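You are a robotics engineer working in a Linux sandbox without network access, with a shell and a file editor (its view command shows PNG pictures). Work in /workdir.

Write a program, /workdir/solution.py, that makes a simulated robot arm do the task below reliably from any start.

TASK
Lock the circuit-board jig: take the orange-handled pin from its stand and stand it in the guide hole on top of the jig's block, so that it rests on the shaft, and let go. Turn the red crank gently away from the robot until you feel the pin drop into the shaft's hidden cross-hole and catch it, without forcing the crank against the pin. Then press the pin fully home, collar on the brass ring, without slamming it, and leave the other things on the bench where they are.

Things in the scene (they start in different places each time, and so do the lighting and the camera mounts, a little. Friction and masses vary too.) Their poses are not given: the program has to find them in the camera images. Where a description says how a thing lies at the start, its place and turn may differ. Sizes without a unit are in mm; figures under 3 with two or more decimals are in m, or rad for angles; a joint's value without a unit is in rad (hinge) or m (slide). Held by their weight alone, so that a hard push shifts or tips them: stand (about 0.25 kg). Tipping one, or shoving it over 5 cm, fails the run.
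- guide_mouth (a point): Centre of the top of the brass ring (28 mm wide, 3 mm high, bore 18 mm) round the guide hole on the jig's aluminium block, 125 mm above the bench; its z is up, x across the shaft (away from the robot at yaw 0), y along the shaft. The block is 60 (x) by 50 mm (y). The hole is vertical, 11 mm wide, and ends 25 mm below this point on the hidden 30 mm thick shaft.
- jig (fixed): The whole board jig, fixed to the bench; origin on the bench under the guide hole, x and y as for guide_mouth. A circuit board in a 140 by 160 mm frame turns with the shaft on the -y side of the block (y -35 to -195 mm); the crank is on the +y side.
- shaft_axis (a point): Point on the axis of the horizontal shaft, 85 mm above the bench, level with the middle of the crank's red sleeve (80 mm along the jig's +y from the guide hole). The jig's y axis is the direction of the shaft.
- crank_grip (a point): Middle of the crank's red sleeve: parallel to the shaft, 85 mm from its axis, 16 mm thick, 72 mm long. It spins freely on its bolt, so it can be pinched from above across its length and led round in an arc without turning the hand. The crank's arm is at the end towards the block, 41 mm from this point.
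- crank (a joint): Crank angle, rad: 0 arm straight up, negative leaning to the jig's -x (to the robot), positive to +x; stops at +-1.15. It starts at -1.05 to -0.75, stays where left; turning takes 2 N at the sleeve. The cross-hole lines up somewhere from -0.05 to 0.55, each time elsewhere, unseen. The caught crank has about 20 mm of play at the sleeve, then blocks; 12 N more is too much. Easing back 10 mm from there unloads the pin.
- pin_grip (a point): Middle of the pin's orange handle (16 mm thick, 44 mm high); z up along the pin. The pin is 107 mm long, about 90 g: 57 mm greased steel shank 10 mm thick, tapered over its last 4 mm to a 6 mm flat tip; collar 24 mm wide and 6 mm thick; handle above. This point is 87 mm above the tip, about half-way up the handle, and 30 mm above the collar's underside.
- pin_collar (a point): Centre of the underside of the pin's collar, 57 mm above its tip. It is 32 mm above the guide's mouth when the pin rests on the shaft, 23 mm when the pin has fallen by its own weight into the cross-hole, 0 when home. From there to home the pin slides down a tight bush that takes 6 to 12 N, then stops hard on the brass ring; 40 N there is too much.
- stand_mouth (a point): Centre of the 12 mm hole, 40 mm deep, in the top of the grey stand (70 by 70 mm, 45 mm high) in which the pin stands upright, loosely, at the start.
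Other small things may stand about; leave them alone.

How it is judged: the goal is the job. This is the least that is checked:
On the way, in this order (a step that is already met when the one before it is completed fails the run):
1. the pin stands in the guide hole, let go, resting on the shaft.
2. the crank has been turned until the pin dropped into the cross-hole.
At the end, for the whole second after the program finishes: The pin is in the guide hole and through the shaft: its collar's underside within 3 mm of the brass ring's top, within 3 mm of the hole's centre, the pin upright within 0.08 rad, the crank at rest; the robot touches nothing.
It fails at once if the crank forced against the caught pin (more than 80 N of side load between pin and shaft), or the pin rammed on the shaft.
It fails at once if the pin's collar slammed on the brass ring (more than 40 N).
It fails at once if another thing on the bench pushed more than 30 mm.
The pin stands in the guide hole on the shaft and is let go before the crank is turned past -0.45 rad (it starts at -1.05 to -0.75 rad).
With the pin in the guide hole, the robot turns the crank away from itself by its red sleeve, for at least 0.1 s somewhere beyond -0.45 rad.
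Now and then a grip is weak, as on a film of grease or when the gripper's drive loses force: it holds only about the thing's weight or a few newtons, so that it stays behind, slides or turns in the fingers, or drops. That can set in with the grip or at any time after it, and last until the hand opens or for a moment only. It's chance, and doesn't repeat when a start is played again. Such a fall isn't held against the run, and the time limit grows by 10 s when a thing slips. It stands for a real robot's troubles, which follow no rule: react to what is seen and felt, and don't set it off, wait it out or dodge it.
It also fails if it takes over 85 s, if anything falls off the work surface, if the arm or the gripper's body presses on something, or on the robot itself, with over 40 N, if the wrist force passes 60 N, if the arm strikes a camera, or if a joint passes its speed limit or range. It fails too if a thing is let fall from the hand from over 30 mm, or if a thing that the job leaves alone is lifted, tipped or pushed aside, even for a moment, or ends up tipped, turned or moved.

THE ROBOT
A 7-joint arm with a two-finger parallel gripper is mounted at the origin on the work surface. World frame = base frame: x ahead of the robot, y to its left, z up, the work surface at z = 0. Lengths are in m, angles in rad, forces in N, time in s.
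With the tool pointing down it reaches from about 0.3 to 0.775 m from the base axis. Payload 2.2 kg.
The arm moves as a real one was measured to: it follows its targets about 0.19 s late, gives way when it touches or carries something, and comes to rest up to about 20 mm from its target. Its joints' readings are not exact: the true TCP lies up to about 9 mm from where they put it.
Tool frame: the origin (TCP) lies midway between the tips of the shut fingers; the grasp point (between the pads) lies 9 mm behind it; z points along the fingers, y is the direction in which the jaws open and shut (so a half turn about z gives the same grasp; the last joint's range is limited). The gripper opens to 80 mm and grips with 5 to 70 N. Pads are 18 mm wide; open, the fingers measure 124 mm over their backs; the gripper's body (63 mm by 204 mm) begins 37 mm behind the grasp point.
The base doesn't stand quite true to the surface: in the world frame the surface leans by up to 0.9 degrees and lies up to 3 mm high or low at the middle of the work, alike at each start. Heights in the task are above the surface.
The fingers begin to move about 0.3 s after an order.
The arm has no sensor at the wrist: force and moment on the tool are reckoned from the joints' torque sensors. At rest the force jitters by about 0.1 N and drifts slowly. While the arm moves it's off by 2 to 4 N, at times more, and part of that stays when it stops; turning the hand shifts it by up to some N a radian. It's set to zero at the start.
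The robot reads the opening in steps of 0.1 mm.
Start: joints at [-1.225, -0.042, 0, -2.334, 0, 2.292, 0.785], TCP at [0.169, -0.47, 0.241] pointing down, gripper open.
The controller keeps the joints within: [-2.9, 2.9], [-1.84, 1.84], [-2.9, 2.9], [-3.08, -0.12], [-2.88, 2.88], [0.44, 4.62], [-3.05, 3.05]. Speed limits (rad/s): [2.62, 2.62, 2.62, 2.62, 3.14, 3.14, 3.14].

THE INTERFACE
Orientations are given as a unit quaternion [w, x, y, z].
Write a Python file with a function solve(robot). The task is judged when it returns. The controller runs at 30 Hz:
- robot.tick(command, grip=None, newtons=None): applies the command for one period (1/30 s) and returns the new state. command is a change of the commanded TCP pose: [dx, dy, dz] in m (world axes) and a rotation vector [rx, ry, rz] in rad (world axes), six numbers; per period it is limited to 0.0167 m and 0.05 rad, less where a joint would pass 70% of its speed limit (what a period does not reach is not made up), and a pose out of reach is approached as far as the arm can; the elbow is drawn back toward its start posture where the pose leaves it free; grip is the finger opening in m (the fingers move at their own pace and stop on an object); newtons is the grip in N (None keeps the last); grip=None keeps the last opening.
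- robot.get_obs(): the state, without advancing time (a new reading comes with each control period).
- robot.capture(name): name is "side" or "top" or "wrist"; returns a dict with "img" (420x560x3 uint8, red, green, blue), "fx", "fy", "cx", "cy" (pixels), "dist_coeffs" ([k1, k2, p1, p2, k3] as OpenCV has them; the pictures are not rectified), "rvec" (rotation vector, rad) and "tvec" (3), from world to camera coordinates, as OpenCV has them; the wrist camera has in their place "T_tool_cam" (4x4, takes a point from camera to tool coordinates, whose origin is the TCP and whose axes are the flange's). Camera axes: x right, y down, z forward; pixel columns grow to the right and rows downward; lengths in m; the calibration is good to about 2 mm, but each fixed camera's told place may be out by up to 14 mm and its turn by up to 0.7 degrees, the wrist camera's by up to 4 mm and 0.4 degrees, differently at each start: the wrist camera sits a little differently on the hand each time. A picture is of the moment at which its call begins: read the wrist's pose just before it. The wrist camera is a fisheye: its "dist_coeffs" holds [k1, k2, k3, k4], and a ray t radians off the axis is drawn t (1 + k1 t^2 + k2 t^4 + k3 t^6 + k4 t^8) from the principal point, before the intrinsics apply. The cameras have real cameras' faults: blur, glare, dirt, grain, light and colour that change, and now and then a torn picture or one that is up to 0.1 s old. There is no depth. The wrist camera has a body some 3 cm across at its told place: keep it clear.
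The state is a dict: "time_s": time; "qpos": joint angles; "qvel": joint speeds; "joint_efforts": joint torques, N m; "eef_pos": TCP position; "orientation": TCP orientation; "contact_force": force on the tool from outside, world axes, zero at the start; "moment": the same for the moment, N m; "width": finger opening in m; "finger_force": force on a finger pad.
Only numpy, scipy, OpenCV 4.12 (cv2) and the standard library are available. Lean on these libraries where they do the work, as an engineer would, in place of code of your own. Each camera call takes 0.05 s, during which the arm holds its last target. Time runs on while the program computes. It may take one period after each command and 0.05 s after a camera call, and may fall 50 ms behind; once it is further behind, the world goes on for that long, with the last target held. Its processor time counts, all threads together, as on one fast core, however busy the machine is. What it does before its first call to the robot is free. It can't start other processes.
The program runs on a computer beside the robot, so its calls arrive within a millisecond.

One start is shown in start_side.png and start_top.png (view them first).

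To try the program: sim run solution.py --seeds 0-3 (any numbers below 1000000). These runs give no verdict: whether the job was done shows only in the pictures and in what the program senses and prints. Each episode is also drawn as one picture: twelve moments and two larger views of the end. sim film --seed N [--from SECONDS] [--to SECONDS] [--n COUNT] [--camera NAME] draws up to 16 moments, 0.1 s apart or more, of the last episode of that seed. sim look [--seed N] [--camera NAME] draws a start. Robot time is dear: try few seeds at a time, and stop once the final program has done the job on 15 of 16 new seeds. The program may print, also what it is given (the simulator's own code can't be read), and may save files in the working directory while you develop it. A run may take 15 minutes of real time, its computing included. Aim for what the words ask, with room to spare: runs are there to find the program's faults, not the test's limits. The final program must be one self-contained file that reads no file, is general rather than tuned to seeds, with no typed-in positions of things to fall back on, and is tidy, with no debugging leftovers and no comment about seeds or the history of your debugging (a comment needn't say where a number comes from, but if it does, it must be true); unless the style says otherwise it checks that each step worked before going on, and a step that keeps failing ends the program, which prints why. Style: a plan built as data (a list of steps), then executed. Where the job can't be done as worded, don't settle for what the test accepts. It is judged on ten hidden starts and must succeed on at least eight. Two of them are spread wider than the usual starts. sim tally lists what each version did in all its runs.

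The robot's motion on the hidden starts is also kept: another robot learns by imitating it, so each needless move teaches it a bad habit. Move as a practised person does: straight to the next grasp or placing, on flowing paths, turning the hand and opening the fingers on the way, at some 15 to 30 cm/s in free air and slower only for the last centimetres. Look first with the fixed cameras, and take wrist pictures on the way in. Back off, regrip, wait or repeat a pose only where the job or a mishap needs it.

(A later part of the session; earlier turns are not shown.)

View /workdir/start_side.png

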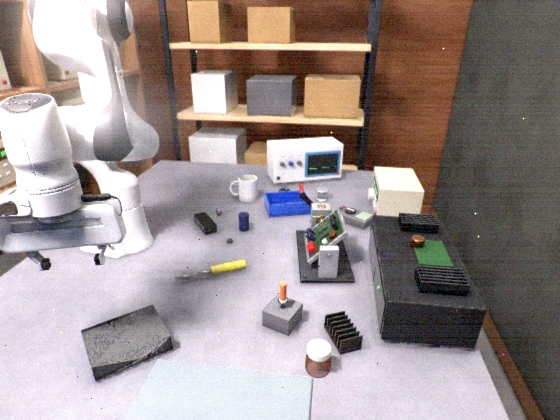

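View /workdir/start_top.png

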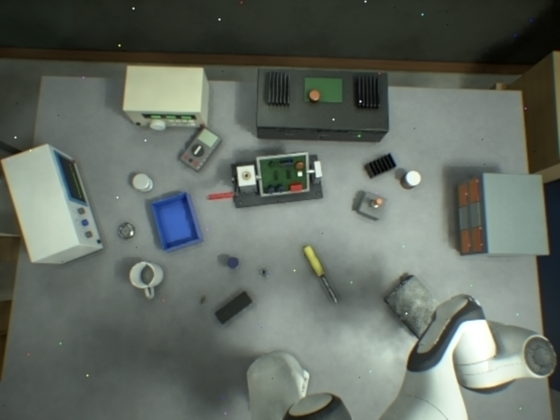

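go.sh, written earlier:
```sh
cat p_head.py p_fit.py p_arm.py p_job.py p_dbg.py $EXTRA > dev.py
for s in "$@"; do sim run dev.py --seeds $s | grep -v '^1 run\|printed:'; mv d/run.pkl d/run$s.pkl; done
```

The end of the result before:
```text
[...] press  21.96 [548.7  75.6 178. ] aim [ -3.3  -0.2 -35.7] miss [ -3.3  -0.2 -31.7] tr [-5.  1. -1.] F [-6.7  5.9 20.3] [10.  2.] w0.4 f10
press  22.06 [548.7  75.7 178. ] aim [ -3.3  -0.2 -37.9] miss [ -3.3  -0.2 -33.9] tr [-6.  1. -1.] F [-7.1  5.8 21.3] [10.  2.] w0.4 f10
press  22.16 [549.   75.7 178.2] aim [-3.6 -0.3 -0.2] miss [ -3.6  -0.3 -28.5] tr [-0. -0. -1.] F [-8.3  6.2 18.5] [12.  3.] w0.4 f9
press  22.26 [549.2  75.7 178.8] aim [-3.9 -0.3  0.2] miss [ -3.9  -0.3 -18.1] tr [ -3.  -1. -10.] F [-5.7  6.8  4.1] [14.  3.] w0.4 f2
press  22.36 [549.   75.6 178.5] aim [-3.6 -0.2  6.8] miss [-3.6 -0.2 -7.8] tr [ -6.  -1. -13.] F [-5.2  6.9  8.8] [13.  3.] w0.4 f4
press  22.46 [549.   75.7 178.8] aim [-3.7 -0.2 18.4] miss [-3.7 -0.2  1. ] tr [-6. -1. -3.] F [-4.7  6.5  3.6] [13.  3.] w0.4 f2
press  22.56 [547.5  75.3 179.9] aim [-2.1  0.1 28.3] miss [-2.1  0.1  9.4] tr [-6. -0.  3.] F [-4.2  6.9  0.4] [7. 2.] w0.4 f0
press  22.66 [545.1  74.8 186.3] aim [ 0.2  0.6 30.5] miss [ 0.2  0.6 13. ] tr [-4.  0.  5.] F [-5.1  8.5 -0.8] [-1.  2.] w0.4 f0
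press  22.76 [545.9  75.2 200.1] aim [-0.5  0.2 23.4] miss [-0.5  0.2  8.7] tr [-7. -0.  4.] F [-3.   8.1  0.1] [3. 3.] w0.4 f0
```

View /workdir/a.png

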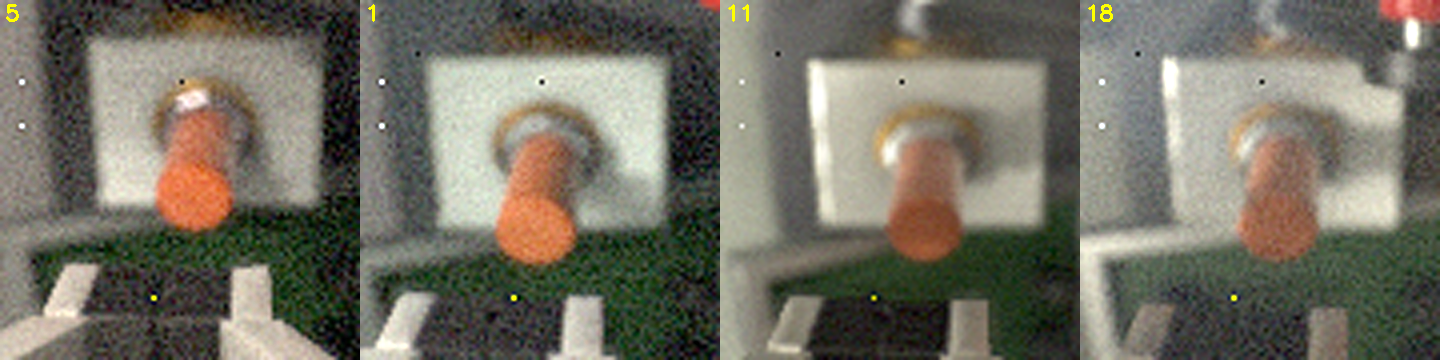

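```bash
cd /workdir; python3 - <<'E'
s=open('p_arm.py').read()
s=s.replace("limited(self.trim[:3], 0.022), limited(self.trim[3:], 0.07)","limited(self.trim[:3], 0.035), limited(self.trim[3:], 0.3)")
s=s.replace('''    def wait(self''','''    def relax(self, directions=FREE):
        """Stop pushing: aim at where the TCP is, in the given directions."""
        self.aim = self.aim + directions @ (self.pos - self.aim)
        self.due[:3], self.due_rate[:3] = self.aim, 0
        self.miss[:3] = self.aim - self.pos

    def wait(self''')
s=s.replace('''                self.aim = self.pos + 0.01 * unit(self.force() - rest)
''','''                self.relax()
                self.trim[:3] = 0
                self.aim = self.pos + 0.012 * unit(self.force() - rest)
''')
s=s.replace("watch(np.interp(clock, times, s) / s[-1])","watch()").replace("`watch(share of the way done)` is called a few times a second. The hand turns over `turn_span`.","`watch` is called a few times a second. The hand turns over the share `turn_span` of the way.")
s=s.replace("    KP, KI, KD = 0.6, 4.5, 0.09\n","    KP, KI, KD = 0.6, 4.5, 0.09       # gains on how far it is from that response\n")
s=s.replace("np.r_[0, np.cumsum(ds)]\n        done","np.r_[0, np.cumsum(ds)]\n        done")
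open('p_arm.py','w').write(s)

s=open('p_fit.py').read()
s+='''
def find_lying_pin(view, centre, hidden):
    """Pose (grip point, R) of the pin lying on the bench near a point, or None."""
    step = 0.002
    grid = level_grid(np.r_[centre[:2], LYING_Z], 0.28, 0.28, step)
    flat = balanced(view.at(grid))
    r, g, b = np.moveaxis(flat, -1, 0)
    labels, count = ndimage.label(ndimage.binary_opening(orangeness(flat) > 0.22, iterations=2))
    best, pose = 0.0, None
    for label in range(1, count + 1):
        blob = labels == label
        spreads, axes = np.linalg.eigh(np.cov(grid[blob].T))
        width, length = np.sqrt(12 * spreads[1:])
        hue = np.sum((g - b)[blob]) / np.sum((r - b)[blob])
        if not (0.010 < width < 0.026 and 0.030 < length < 0.062 and 0.12 < hue < 0.6):
            continue
        middle = grid[blob].mean(0)
        axis = max((axes[:, 2], -axes[:, 2]), key=lambda a: shank_contrast(view, middle, a))
        R = np.column_stack([UP, np.cross(axis, UP), axis])
        grip, R, share = fit_pose(view, pin_edges, middle + 0.003 * axis, R, LYING_SD, hidden)
        SHOTS[-1][-1].append(("pin_edges", grip, R, share))  #DBG
        print("lying", grip.round(3), R[:, 2].round(2), round(share, 2), round(hue, 2), [round(float(shank_contrast(view, middle, a)), 1) for a in (axis, -axis)])  #DBG
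        if share > max(best, 0.5):
            best, pose = share, (grip, R)
    return pose


def shank_contrast(view, grip, axis):
    """How much a strip stands out from both its sides where a lying pin's shank would be."""
    strip = view.at(level_grid(grip - 0.057 * axis, 0.020, 0.011, 0.001, np.arctan2(axis[1], axis[0])))
    sides = [np.linalg.norm(strip[:, 7:16] - strip[:, [edge]], axis=2).mean(1) for edge in (0, -1)]
    return np.median(np.minimum(*sides))

'''
open('p_fit.py','w').write(s)
s=open('p_head.py').read()
s=s.replace("STAND_Z, STAND_TIP_Z = 0.045, 0.005\n","STAND_Z, STAND_TIP_Z, LYING_Z = 0.045, 0.005, 0.012\n").replace("from functools","from collections import Counter, namedtuple\nfrom functools")
s=s.replace("UP = np.array","LYING_SD = [0.003, 0.01, 0.01, 0.1, 0.02, FIXED]   # the spreads for a lying pin, whose x is up\nUP = np.array")
open('p_head.py','w').write(s)

s=open('p_job.py').read()
s=s.replace('''            if all(np.linalg.norm(seen - self.hold()[0]) > 0.002 for seen, _ in self.holds[-2:]):
                self.holds = self.holds[-2:]
''','''            jumps = [np.linalg.norm(seen - self.hold()[0]) + 0.03 * np.linalg.norm(axis - self.hold()[1])
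                     for seen, axis in self.holds[-2:]]
            if min(jumps) > 0.0025 or (jumps[-1] > 0.005 and share > 0.6):
                self.holds = self.holds[-1:]
''').replace('''        R, p = view.tool
        grip, pin_R = pin_in''','''        R, p = view.tool
        self.last_held_at = p
        grip, pin_R = pin_in''').replace("self.first_hold = None\n","self.first_hold = self.last_held_at = None\n        self.fallen = None                         # pose of the pin, if it has fallen on the bench\n")
s=s.replace("self.jig = self.mouth = self.pin = None\n","self.jig = self.mouth = self.pin = None\n        self.other_places = []                     # where else the fixed cameras saw something like the pin\n")
s=s.replace('''            ([-0.03, 0.02, -0.01], [0.03, 0.02, -0.01])]''','''            (shaft - edge - 0.035 * y, shaft - edge - 0.195 * y),
            (shaft + 0.05 * y, shaft - 0.22 * y),
            ([-0.03, 0.02, -0.01], [0.03, 0.02, -0.01])]''').replace("the jig's highest parts","the jig's outer parts")
a=s.index("    def take_pin(")
s=s.replace('''    def let_go(self):''','''    def grasp_pin(self, grip, axis):
        arm = self.arm
        if not self.grasp(PIN_GRIP_N):
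            self.let_go()
            raise StepFailed("the grip on the pin is not firm")
        self.first_hold, self.last_held_at = (grip - arm.pos) @ arm.R * [1, 0, 1], arm.pos
        self.holds = [(self.first_hold, unit(axis @ arm.R * [1, 0, 1]))] * 2

    def let_go(self):''')
s=s[:s.index("    def take_pin(")]+'''    def take_pin(self):
        arm, jig, start = self.arm, self.jig, self.arm.aim
        square = jig.yaw + np.pi / 2               # the hand's turn for all the work at the jig
        yaw = max(square + np.arange(-16, 11) * 0.1, key=lambda turn: min(
            hand_clearance(jig, self.pin.point, hand_pose(turn)), 0.022) - 0.005 * abs(turn - square))
        over_it = np.linalg.norm((start - self.pin.point)[:2]) < 0.012

        def way():
            goal = self.pin.point - PAD_BACK * UP
            return [goal] if over_it else [goal + 0.17 * UP, goal + 0.06 * UP, goal]

        def watch():
            if len(self.finger_shots) < 4:
                self.sight_fingers()
            elif np.linalg.norm(arm.pos - self.pin.point) < 0.25:
                self.sight_pin(arm.look())
            if not self.pin.sightings and np.linalg.norm(arm.aim - self.pin.point) < 0.09:
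                self.pin = Track(self.other_places.pop(0)) if self.other_places else self.pin
                arm.move_to(np.r_[arm.aim[:2], start[2]])
                raise StepFailed("the wrist camera does not show the pin where it was expected")

        arm.glide(way, None if over_it else yaw, 0.0, end_speed=0.02, watch=watch)
        self.grasp_pin(self.pin.point, UP)

    def carry_pin(self):
        arm, jig, start = self.arm, self.jig, self.arm.aim
        yaw, lean = jig.yaw + np.pi / 2, self.upright_lean()
        lay_at = (arm.pos + arm.R @ self.hold()[0])[2]

        def way():
            goal = jig.mouth + 0.014 * UP - self.tip(hand_pose(yaw, lean), 0)
            high = goal[2] + 0.053
            return [np.r_[start[:2], min(start[2] + 0.10, high - 0.01)], np.r_[start[:2], high],
                    np.r_[goal[:2], high], goal]

        def watch():
            view = arm.look()
            slid = self.sight_held(view, -1.0 if self.fallen else STAND_Z)
            if slid > 0.005 or arm.squeeze < 0.3 * PIN_GRIP_N:
                print("weak", round(arm.time, 1), round(slid * 1e3, 1), round(arm.squeeze, 1))  #DBG
                raised = pin_in_world(*self.hold(), *view.tool)[0][2] - lay_at
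                if raised < 0.02 and lay_at < MOUTH_Z:
                    arm.move_to(np.r_[start[:2], view.tool[1][2] - raised])
                    self.let_go()
                    raise StepFailed("the grip weakened as the pin was lifted", "find the pin again")
                arm.fingers(0.0, FULL_GRIP_N)
            self.sight_block(view)
            self.sight_sleeve(view)

        arm.glide(way, yaw, lean, start_speed=0.04, watch=watch, turn_span=(0.3, 0.85))

    def stand_pin(self):
        arm, jig = self.arm, self.jig
        nudge = about_z(arm.yaw)[:, 0] * (self.nudges.pop(0) if self.nudges else 0.0)
        rest, speed, slides = arm.force(12), 0.03, [-1.0]
        next_look, deadline = arm.time + 0.1, arm.time + 6
        while arm.time < deadline and slides[-1] > max(slides) - 0.005:
            off = self.tip(arm.R, arm.pos) - jig.mouth - nudge
            if off[2] > 0.004:
                rest = arm.force(12)
                askew = self.upright_lean() - arm.lean
                arm.lean += np.clip(askew - np.clip(askew, -0.03, 0.03), -0.015, 0.015)
            at_mouth = jig.mouth + nudge - self.tip(hand_pose(arm.yaw, arm.lean), 0)
            aimed_depth = at_mouth[2] - arm.aim[2]
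            limit = TOUCH_N if off[2] < 0.007 - SHAFT_DEPTH else TOUCH_N + 2
            if arm.force(2)[2] - rest[2] > limit or aimed_depth > SHAFT_DEPTH + 0.014:
                break
            if off[2] > -0.004:
                lined_up = len(self.mouth.sightings) > 1 and np.linalg.norm(off[:2]) < 0.0018
                speed += 0.4 * ((0.035 if lined_up or off[2] < 0 or aimed_depth < -0.005 else 0.0) - speed)
                shift = limited(arm.LEVEL @ (at_mouth - arm.aim), 0.001)
                arm.step(arm.aim + shift - speed * arm.elapsed() * UP, arm.FREE if off[2] > 0.002 else arm.LEVEL)
                entry = off  #DBG
            else:
                speed = 0.035 if aimed_depth < SHAFT_DEPTH - 0.005 else 0.022
                arm.step(arm.aim - speed * arm.elapsed() * UP, arm.HELD)
            if arm.time >= next_look:
                view = arm.look()
                slides.append(self.sight_held(view, jig.mouth[2]))
                if off[2] > 0:
                    self.sight_block(view)
                next_look = arm.time + 0.19
        arm.relax(arm.FREE - arm.LEVEL)
        arm.step(trimmed=arm.HELD)
        self.sight_held(arm.look(), jig.mouth[2])
        depth = jig.mouth[2] - self.tip(arm.R, arm.pos)[2]
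        print("entry", (locals().get("entry", UP) * 1e3).round(1), "depth", round(depth * 1e3, 1), "off", (off * 1e3).round(1), (arm.force() - rest).round(1), "hold", (self.hold()[0] * 1e3).round(1), self.hold()[1].round(3))  #DBG
        if depth < SHAFT_DEPTH - 0.008:
            arm.move_to(arm.aim + (depth + 0.014) * UP)
            raise StepFailed("the pin did not go down the guide hole")
        jig.mouth = jig.mouth + np.clip(SHAFT_DEPTH - depth, -0.003, 0.005) * UP
        self.let_go()

    def take_crank(self):
        arm, jig, start = self.arm, self.jig, self.arm.aim
        beside_pin = jig.local(start)[1] < 0.05

        def way():
            goal = jig.sleeve(jig.crank) - PAD_BACK * UP
            high = max(start[2], goal[2] + 0.045)
            out = [np.r_[jig.world([0, 0.05, 0])[:2], high], np.r_[goal[:2], high], goal + 0.02 * UP]
            return out + [goal] if beside_pin else [goal]

        arm.fingers(OPENING)
        arm.glide(way, jig.yaw + np.pi / 2, 0.0, end_speed=0.02, watch=lambda: self.sight_sleeve(arm.look()))
        self.sleeves = []
        if not self.grasp(CRANK_GRIP_N):
            self.let_go()
            arm.move_to(arm.aim + 0.04 * UP)
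            raise StepFailed("the grip on the crank's sleeve is not firm")
        print("crank", round(jig.crank, 3), round(self.crank_in_hand(), 3), (arm.force() - self.free_force).round(1))  #DBG

    def turn_crank(self):
        arm, jig = self.arm, self.jig
        self.crank_aim = jig.crank = self.crank_in_hand()
        self.give = 0.0
        for way, end in ((1, 0.92), (-1, -0.3), (1, 0.92)):
            if self.turn_until_blocked(way, end):
                break
            self.drag = []
        else:
            self.let_go()
            raise StepFailed("the pin never caught the crank", GIVE_UP)
        blocked = jig.crank
        self.lead_crank((blocked - self.crank_aim) * CRANK_R)
        for _ in range(20):                        # the arm runs on, so this makes about 10 mm
            if way * (blocked - jig.crank) * CRANK_R < 0.004:
                self.lead_crank(-way * 0.0015)
        self.let_go()
        print("eased", round((blocked - self.crank_in_hand()) * 85 - (arm.width * 500 - 8) / np.cos(blocked), 1))  #DBG
        jig.crank = blocked - way * 0.010 / CRANK_R
        if way > 0 and blocked < -0.1:
            raise StepFailed(f"the crank is blocked too early, at {blocked:.2f} rad", "take the crank")

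    def press_pin(self):
        arm, jig = self.arm, self.jig
        home = jig.mouth + (PIN_H - COLLAR_H) * UP
        above = home + (BUSH_DEPTH + 0.017) * UP
        if np.linalg.norm((arm.pos - above)[:2]) > 0.02:
            arm.relax()
            start = arm.aim

            def shut_when_clear():
                if arm.pos[2] > start[2] + 0.004:
                    arm.fingers(0.0, CRANK_GRIP_N)

            arm.glide(lambda: [np.r_[start[:2], above[2] + 0.012], above + 0.016 * UP, above], watch=shut_when_clear)
        arm.fingers(0.0, CRANK_GRIP_N)
        if not arm.wait(1.5, lambda: arm.width < 0.004, arm.FREE):
            raise StepFailed("the fingers did not shut")
        rest, trim, push, sliding = arm.force(12), arm.trim.copy(), 0.0, 0.0
        limit = PRESS_N
        while push < limit and arm.aim[2] > home[2] - 0.05 and arm.pos[2] > home[2] - 0.008:
            clear = push < 3 and arm.pos[2] > home[2] + BUSH_DEPTH + 0.006
            if clear:
                rest, trim = arm.force(12), arm.trim.copy()
            elif self.pin_top is None:
                self.pin_top = arm.pos[2] if push > 2.5 and arm.velocity()[2] > -0.015 else None
            elif self.pin_top - arm.pos[2] < BUSH_DEPTH - 0.002:
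                sliding = max(sliding, push)
            elif sliding:
                limit = min(PRESS_N, sliding + 6)
            speed = 0.035 if arm.pos[2] > home[2] + 0.011 else 0.022
            arm.step(arm.aim - speed * DT * UP, arm.FREE if clear else 0.4 * arm.LEVEL)
            push = arm.force(2)[2] - rest[2]
        stop = arm.pos[2]
        arm.trim = trim
        arm.relax(arm.FREE - arm.LEVEL)
        arm.move_to(above + 0.015 * UP)
        travel = 0.0 if self.pin_top is None else self.pin_top - stop
        gap = self.collar_gap()
        print("travel", round(travel * 1e3, 1), "stop", round((stop - home[2]) * 1e3, 1), "gap", round(gap * 1e3, 1), "sliding", round(sliding, 1))  #DBG
        if stop > home[2] + BUSH_DEPTH - 0.006:
            self.pin_top = None
            raise StepFailed("the pin does not go down into the cross-hole", "take the crank")
        felt_home = travel > BUSH_DEPTH - 0.002 and push >= limit
        if gap > 0.008 or not (felt_home or gap < 0.002):
            raise StepFailed("the pin stopped short of the brass ring")

    # ---- after a slip

    def find_pin_again(self):
        """Look where the pin went; returns the step to go on from."""
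        arm, jig = self.arm, self.jig
        self.let_go()
        in_guide = jig.mouth + (GRIP_H - SHAFT_DEPTH) * UP
        for _ in range(2):
            view = arm.look()
            if self.sight(view, handle_edges, self.pin.point, np.eye(3), 0.008):
                return "take the pin"
            if self.sight(view, handle_edges, in_guide, np.eye(3), 0.008):
                return "take the crank"
        for aside in ([0, -0.04], [0.10, -0.12], [-0.10, -0.12]):
            lookout = np.r_[self.last_held_at[:2] + aside, 0.21]
            arm.glide(lambda: [np.r_[arm.aim[:2], max(arm.aim[2], 0.21)], lookout], lean=0.0, end_speed=0.08)
            self.fallen = None
            for turn in range(16):
                arm.wait(0.3, trimmed=arm.FREE)
                before, self.fallen = self.fallen, find_lying_pin(arm.look(), self.last_held_at, self.behind_hand)
                if before and self.fallen and np.linalg.norm(before[0] - self.fallen[0]) < 0.002:
                    return "pick up the fallen pin"
                if turn > 1 and not (before or self.fallen):
                    break
        raise StepFailed("the fallen pin is not to be seen lying still on the bench", GIVE_UP)

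    def pick_up_fallen_pin(self):
        """Take the lying pin with the fingers leaning towards its tip, so that the hand can stand it up."""
        arm, start = self.arm, self.arm.aim
        grip, R = self.fallen
        track = Track(grip)
        easiest = np.arctan2(grip[1], grip[0]) + np.pi / 4         # the last joint's mid range
        yaw = easiest + (np.arctan2(-R[1, 2], -R[0, 2]) - easiest + np.pi) % (2 * np.pi) - np.pi
        lean = 0.55
        if hand_clearance(self.jig, grip, hand_pose(yaw, lean)) < 0.003:
            raise StepFailed("the fallen pin lies too close to the jig to be picked up", GIVE_UP)

        def way():
            goal = track.point + 0.003 * UP + PAD_BACK * hand_pose(yaw, lean)[:, 2]
            return [np.r_[goal[:2], max(start[2], goal[2] + 0.06)], goal]

        def watch():
            view = arm.look()
            seen = self.sight(view, pin_edges, track.point, R, 0.02, LYING_SD)
            if seen:
                track.add(view, seen[0])

        arm.glide(way, yaw, lean, end_speed=0.02, watch=watch, turn_span=(0, 0.5))
        self.grasp_pin(track.point, R[:, 2])


# ---------------------------------------------------------------- the plan

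Step = namedtuple("Step", "name run tries")

PLAN = [
    Step("survey the bench", Job.survey, 3),
    Step("take the pin", Job.take_pin, 4),
    Step("carry the pin", Job.carry_pin, 4),
    Step("stand the pin in the guide", Job.stand_pin, 4),
    Step("take the crank", Job.take_crank, 4),
    Step("turn the crank until it is caught", Job.turn_crank, 4),
    Step("press the pin home", Job.press_pin, 3),
]
AFTER_A_SLIP = [
    Step("find the pin again", Job.find_pin_again, 2),
    Step("pick up the fallen pin", Job.pick_up_fallen_pin, 2),
    *PLAN[2:],
]


def steps_from(name):
    for plan in (PLAN, AFTER_A_SLIP):
        names = [step.name for step in plan]
        if name in names:
            return plan[names.index(name):]
    raise KeyError(name)


def solve(robot):
    job, todo, failures = Job(robot), list(PLAN), Counter()
    JOB.append(job)  #DBG
    while todo:
        step = todo.pop(0)
        STEP[0] = step.name  #DBG
        try:
            resume = step.run(job)
        except StepFailed as failure:
            print(f"{job.arm.time:.1f} s, {step.name}: {failure}")
            failures[step.name] += 1
            if failure.resume == GIVE_UP or failures[step.name] >= step.tries:
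                print(f"Giving up, because {failure}.")
                return
            resume = failure.resume or step.name
        if resume:
            todo = steps_from(resume)
    print(f"The jig is locked after {job.arm.time:.1f} s.")
'''
s=s.replace('''    # ---- the steps
''','''    # ---- the crank

    def crank_in_hand(self):
        """The crank's angle, from where the fingers are; they push it with the near pad."""
        arm = self.arm
        x = self.jig.local(arm.pos - PAD_BACK * arm.R[:, 2])[0] - max(arm.width / 2 - SLEEVE_R, 0)
        return np.arcsin(np.clip(x / CRANK_R, -0.95, 0.95))

    def lead_crank(self, distance):
        """One period along the sleeve's arc, giving way a little to force along the crank's arm."""
        arm, jig = self.arm, self.jig
        before = jig.sleeve(self.crank_aim, self.give)
        pull = (arm.force() - self.free_force) @ unit(jig.sleeve(jig.crank, 0.01) - jig.sleeve(jig.crank))
        self.give += 0.2 * (np.clip(0.0012 * pull, -0.005, 0.005) - self.give)
        self.crank_aim += distance / CRANK_R
        arm.step(arm.aim + jig.sleeve(self.crank_aim, self.give) - before, arm.HELD)
        jig.crank = self.crank_in_hand()

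    def turn_until_blocked(self, way, end):
        """Turn away from the robot (way 1) or back (-1); says whether the crank blocked before `end`."""
        arm, jig = self.arm, self.jig
        began, speed = jig.crank, 0.0
        while way * (end - jig.crank) > 0:
            speed += 0.2 * (np.interp(self.crank_aim, [-0.35, -0.05], [0.07 if way > 0 else 0.028, 0.028]) - speed)
            self.lead_crank(way * speed * DT)
            if not 0.012 < arm.width < 0.022:
                arm.relax()
                self.let_go()
                raise StepFailed("the sleeve slipped in the fingers", "take the crank")
            ahead = way * unit(jig.sleeve(jig.crank + 0.01) - jig.sleeve(jig.crank))
            push = -arm.force() @ ahead
            if abs(jig.crank - began) > 0.1:
                self.drag = self.drag[-45:] + [push]
            rise = push - np.median(self.drag[:-10]) if len(self.drag) > 20 and jig.crank > -0.25 else 0.0
            slowed = arm.velocity() @ ahead < 0.8 * speed
            if (rise > (CATCH_N if slowed else CATCH_N + 2.5) or push + self.free_force @ ahead > CRANK_LIMIT_N
                    or abs(self.crank_aim - jig.crank) > 0.45):
                print("caught", round(jig.crank, 3), "rise", round(rise, 1), "push", round(push + self.free_force @ ahead, 1), slowed)  #DBG
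                return True
        return False

    # ---- the steps
''')
s=s.replace('''    def sight_held(''','''    def upright_lean(self):
        """The hand's lean that makes the held pin upright."""
        axis = self.hold()[1]
        return np.arctan2(axis[0], -axis[2])

    def sight_held(''').replace('''    # ---- the fingers
''','''    def collar_gap(self):
        """Height of the collar above the ring (NaN if unseen): where the sight line to the handle meets its axis."""
        home, gaps = self.jig.mouth + (GRIP_H - COLLAR_H) * UP, []
        for _ in range(3):
            self.arm.wait(0.06, trimmed=Arm.FREE)
            view = self.arm.look()
            seen = self.sight(view, handle_edges, home, np.eye(3), 0.014)
            if seen:
                ray = seen[0] - view.eye
                gaps.append((view.eye - home)[2] + ray[2] * ((home - view.eye)[:2] @ ray[:2]) / (ray[:2] @ ray[:2]))
        return np.median(gaps) if gaps else np.nan

    # ---- the fingers
''')
s=s.replace("reach, turn_sd=FIXED):","reach, sd=UPRIGHT_SD):").replace('''[0.01, 0.01, 0.006, FIXED, FIXED, turn_sd],
                                   self''','sd, self').replace("self.mouth.doubt(), 0.1)","self.mouth.doubt())").replace("0.02, 0.1)","0.02)")
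s=s.replace("        self.free_force = np.zeros(3)\n","        self.crank_aim = self.give = 0.0\n        self.free_force = np.zeros(3)              # the force reading just before the last grasp\n")
s=s.replace('''            lookout = np.r_[self.last_held_at[:2] + aside, 0.21]
            arm.glide(lambda: [np.r_[arm.aim[:2], max(arm.aim[2], 0.21)], lookout], lean''','''            way = [np.r_[arm.aim[:2], max(arm.aim[2], 0.21)], np.r_[self.last_held_at[:2] + aside, 0.21]]
            arm.glide(way.copy, lean''')
open('p_job.py','w').write(s)
s=open('p_head.py').read()
s=s.replace("LYING_SD =","UPRIGHT_SD = [0.01, 0.01, 0.006, FIXED, FIXED, 0.1]\nLYING_SD =").replace('''UP = np.array([0.0, 0.0, 1.0])
''','''UP = np.array([0.0, 0.0, 1.0])
GIVE_UP = "give up"
''');open('p_head.py','w').write(s)
s=open('p_arm.py').read()
s=s.replace('''    def glide(''','''    def move_to(self, goal):
        self.glide(lambda: [goal], end_speed=0.04)

    def glide(''');open('p_arm.py','w').write(s)
E
cat > p_dbg.py <<'E'
LOG, SHOTS, STEP, JOB = [], [], [""], []
_solve = solve
def solve(robot):
    import pickle
    try: _solve(robot)
    finally:
        weak=[(l[0][:9],round(l[3]['time_s'],1),round(l[3]['finger_force'],1)) for l in LOG if l[0][:4] in('carr','stan','turn') and l[3]['finger_force']<10 and .012<l[3]['width']<.0165]
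        if len(weak)>4: print('LOWFORCE',weak[0],weak[-1],len(weak))
        pickle.dump((LOG, SHOTS, JOB[0].jig.__dict__ if JOB[0].jig else None), open("d/run.pkl", "wb"))
E
bash go.sh 3 6 9 12 14 15
```

```text
seed 3: stopped at 13.03 s: the program stopped with an error, or used up its computing time (13.03 s, 0.38 s of it while the program computed)
  peaks (forces smoothed over 0.04 s; joint_speed as a share of its limit): {'wrist_N': 4.57, 'joint_speed': 0.39}
    Traceback (most recent call last):
      File "/workdir/dev.py", line 1140, in solve
        try: _solve(robot)
             ~~~~~~^^^^^^^
      File "/workdir/dev.py", line 1125, in solve
        resume = step.run(job)
      File "/workdir/dev.py", line 977, in turn_crank
        if self.turn_until_blocked(way, end):
           ~~~~~~~~~~~~~~~~~~~~~~~^^^^^^^^^^
      File "/workdir/dev.py", line 829, in turn_until_blocked
        self.lead_crank(way * speed * DT)
        ~~~~~~~~~~~~~~~^^^^^^^^^^^^^^^^^^
      File "/workdir/dev.py", line 816, in lead_crank
        before = jig.sleeve(self.crank_aim, self.give)
    TypeError: Jig.sleeve() takes 2 positional arguments but 3 were given
    cands [(0.283, [0.405, -0.318]), (0.063, [0.24, -0.585]), (0.021, [0.555, -0.348])]
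    mount [-0.6 -0.7  1.5] 0.73
    entry [ 0.4 -0.7 -3.4] depth 23.8 off [ -0.2  -0.2 -23.7] [-0.7  0.5  6.4] hold [ 0.2 -0.2 -9. ] [ 0.024 -0.001 -1.   ]
    crank -0.864 -0.85 [0.5 0.2 0.3]
seed 3 drawn, picture: /workdir/pics/film_31_3.png
seed 6: stopped at 14.27 s: the program stopped with an error, or used up its computing time (14.27 s, 0.37 s of it while the program computed)
  peaks (forces smoothed over 0.04 s; joint_speed as a share of its limit): {'wrist_N': 4.24, 'joint_speed': 0.39}
    Traceback (most recent call last):
      File "/workdir/dev.py", line 1140, in solve
        try: _solve(robot)
             ~~~~~~^^^^^^^
      File "/workdir/dev.py", line 1125, in solve
        resume = step.run(job)
      File "/workdir/dev.py", line 977, in turn_crank
        if self.turn_until_blocked(way, end):
           ~~~~~~~~~~~~~~~~~~~~~~~^^^^^^^^^^
      File "/workdir/dev.py", line 829, in turn_until_blocked
        self.lead_crank(way * speed * DT)
        ~~~~~~~~~~~~~~~^^^^^^^^^^^^^^^^^^
      File "/workdir/dev.py", line 816, in lead_crank
        before = jig.sleeve(self.crank_aim, self.give)
    TypeError: Jig.sleeve() takes 2 positional arguments but 3 were given
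    cands [(0.236, [0.51, 0.384]), (0.047, [0.555, -0.315]), (0.023, [0.393, 0.534])]
    mount [-0.2 -1.8  3. ] 0.66
    entry [ 1.1  0.6 -3.5] depth 24.5 off [ -0.2   0.6 -24.6] [-1.6  1.5  6.3] hold [ -0.1  -0.5 -10.2] [ 0.013 -0.004 -1.   ]
    crank -0.884 -0.872 [0.1 0.2 0. ]
seed 6 drawn, picture: /workdir/pics/film_32_6.png
seed 9: stopped at 13.37 s: the program stopped with an error, or used up its computing time (13.37 s, 0.38 s of it while the program computed)
  peaks (forces smoothed over 0.04 s; joint_speed as a share of its limit): {'wrist_N': 3.55, 'joint_speed': 0.3}
    Traceback (most recent call last):
      File "/workdir/dev.py", line 1140, in solve
        try: _solve(robot)
             ~~~~~~^^^^^^^
      File "/workdir/dev.py", line 1125, in solve
        resume = step.run(job)
      File "/workdir/dev.py", line 977, in turn_crank
        if self.turn_until_blocked(way, end):
           ~~~~~~~~~~~~~~~~~~~~~~~^^^^^^^^^^
      File "/workdir/dev.py", line 829, in turn_until_blocked
        self.lead_crank(way * speed * DT)
        ~~~~~~~~~~~~~~~^^^^^^^^^^^^^^^^^^
      File "/workdir/dev.py", line 816, in lead_crank
        before = jig.sleeve(self.crank_aim, self.give)
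    TypeError: Jig.sleeve() takes 2 positional arguments but 3 were given
    cands [(0.131, [0.435, 0.393]), (0.053, [0.24, -0.552]), (0.019, [0.615, -0.417])]
    mount [-0.  -2.   0.1] 0.95
    entry [ 0.   0.3 -3.1] depth 22.2 off [ -0.    0.5 -22.3] [-1.   0.8  1.9] hold [-0.4 -0.2 -8.9] [-0.001 -0.005 -1.   ]
    crank -0.824 -0.814 [-0.1 -0.5  0. ]
seed 9 drawn, picture: /workdir/pics/film_33_9.png
seed 12: stopped at 12.78 s: the program stopped with an error, or used up its computing time (12.78 s, 0.42 s of it while the program computed)
  peaks (forces smoothed over 0.04 s; joint_speed as a share of its limit): {'wrist_N': 3.57, 'joint_speed': 0.37}
    Traceback (most recent call last):
      File "/workdir/dev.py", line 1140, in solve
        try: _solve(robot)
             ~~~~~~^^^^^^^
      File "/workdir/dev.py", line 1125, in solve
        resume = step.run(job)
      File "/workdir/dev.py", line 977, in turn_crank
        if self.turn_until_blocked(way, end):
           ~~~~~~~~~~~~~~~~~~~~~~~^^^^^^^^^^
      File "/workdir/dev.py", line 829, in turn_until_blocked
        self.lead_crank(way * speed * DT)
        ~~~~~~~~~~~~~~~^^^^^^^^^^^^^^^^^^
      File "/workdir/dev.py", line 816, in lead_crank
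        before = jig.sleeve(self.crank_aim, self.give)
    TypeError: Jig.sleeve() takes 2 positional arguments but 3 were given
    cands [(0.195, [0.438, -0.228]), (0.029, [0.432, -0.153]), (0.028, [0.534, -0.366])]
    mount [-2.  -0.2  2.2] 0.95
    entry [-0.2 -0.3 -3.3] depth 25.1 off [  0.1  -0.4 -25.1] [-1.6  0.1  4.2] hold [ 0.2 -0.7 -8.2] [ 0.013  0.001 -1.   ]
    crank -0.796 -0.796 [-0.4  0.4  0.7]
seed 12 drawn, picture: /workdir/pics/film_34_12.png
seed 14: stopped at 13.64 s: the program stopped with an error, or used up its computing time (13.64 s, 0.38 s of it while the program computed)
  peaks (forces smoothed over 0.04 s; joint_speed as a share of its limit): {'wrist_N': 5.73, 'joint_speed': 0.28}
    Traceback (most recent call last):
      File "/workdir/dev.py", line 1140, in solve
        try: _solve(robot)
             ~~~~~~^^^^^^^
      File "/workdir/dev.py", line 1125, in solve
        resume = step.run(job)
      File "/workdir/dev.py", line 977, in turn_crank
        if self.turn_until_blocked(way, end):
           ~~~~~~~~~~~~~~~~~~~~~~~^^^^^^^^^^
      File "/workdir/dev.py", line 829, in turn_until_blocked
        self.lead_crank(way * speed * DT)
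        ~~~~~~~~~~~~~~~^^^^^^^^^^^^^^^^^^
      File "/workdir/dev.py", line 816, in lead_crank
        before = jig.sleeve(self.crank_aim, self.give)
    TypeError: Jig.sleeve() takes 2 positional arguments but 3 were given
    cands [(0.136, [0.423, 0.216]), (0.022, [0.24, -0.558]), (0.016, [0.567, -0.342])]
    mount [ 0.9 -1.4  0.2] 0.75
    entry [-1.3 -0.  -3.8] depth 27.6 off [  1.1   0.6 -27.7] [-1.7 -1.8  5.3] hold [ 0.4 -0.4 -8.5] [-0.007  0.001 -1.   ]
    crank -0.964 -0.956 [-0.9 -0.1  0.9]
    LOWFORCE ('stand the', 10.3, 9.7) ('stand the', 11.2, 0.0) 6
seed 14 drawn, picture: /workdir/pics/film_35_14.png
seed 15: stopped at 12.41 s: the program stopped with an error, or used up its computing time (12.41 s, 0.36 s of it while the program computed)
  peaks (forces smoothed over 0.04 s; joint_speed as a share of its limit): {'wrist_N': 4.65, 'joint_speed': 0.26}
    Traceback (most recent call last):
      File "/workdir/dev.py", line 1140, in solve
        try: _solve(robot)
             ~~~~~~^^^^^^^
      File "/workdir/dev.py", line 1125, in solve
        resume = step.run(job)
      File "/workdir/dev.py", line 977, in turn_crank
        if self.turn_until_blocked(way, end):
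           ~~~~~~~~~~~~~~~~~~~~~~~^^^^^^^^^^
      File "/workdir/dev.py", line 829, in turn_until_blocked
        self.lead_crank(way * speed * DT)
        ~~~~~~~~~~~~~~~^^^^^^^^^^^^^^^^^^
      File "/workdir/dev.py", line 816, in lead_crank
        before = jig.sleeve(self.crank_aim, self.give)
    TypeError: Jig.sleeve() takes 2 positional arguments but 3 were given
    cands [(0.22, [0.507, 0.249]), (0.071, [0.24, -0.564]), (0.025, [0.24, 0.441])]
    mount [-2.3  3.2  1.8] 0.71
    entry [ 0.6 -0.8 -3.3] depth 25.7 off [ -0.   -0.9 -25.7] [-2.6  0.2  4.1] hold [ 0.  -0.7 -8.6] [ 0.001 -0.003 -1.   ]
    crank -0.796 -0.795 [0.1 0.4 0.9]
seed 15 drawn, picture: /workdir/pics/film_36_15.png
```

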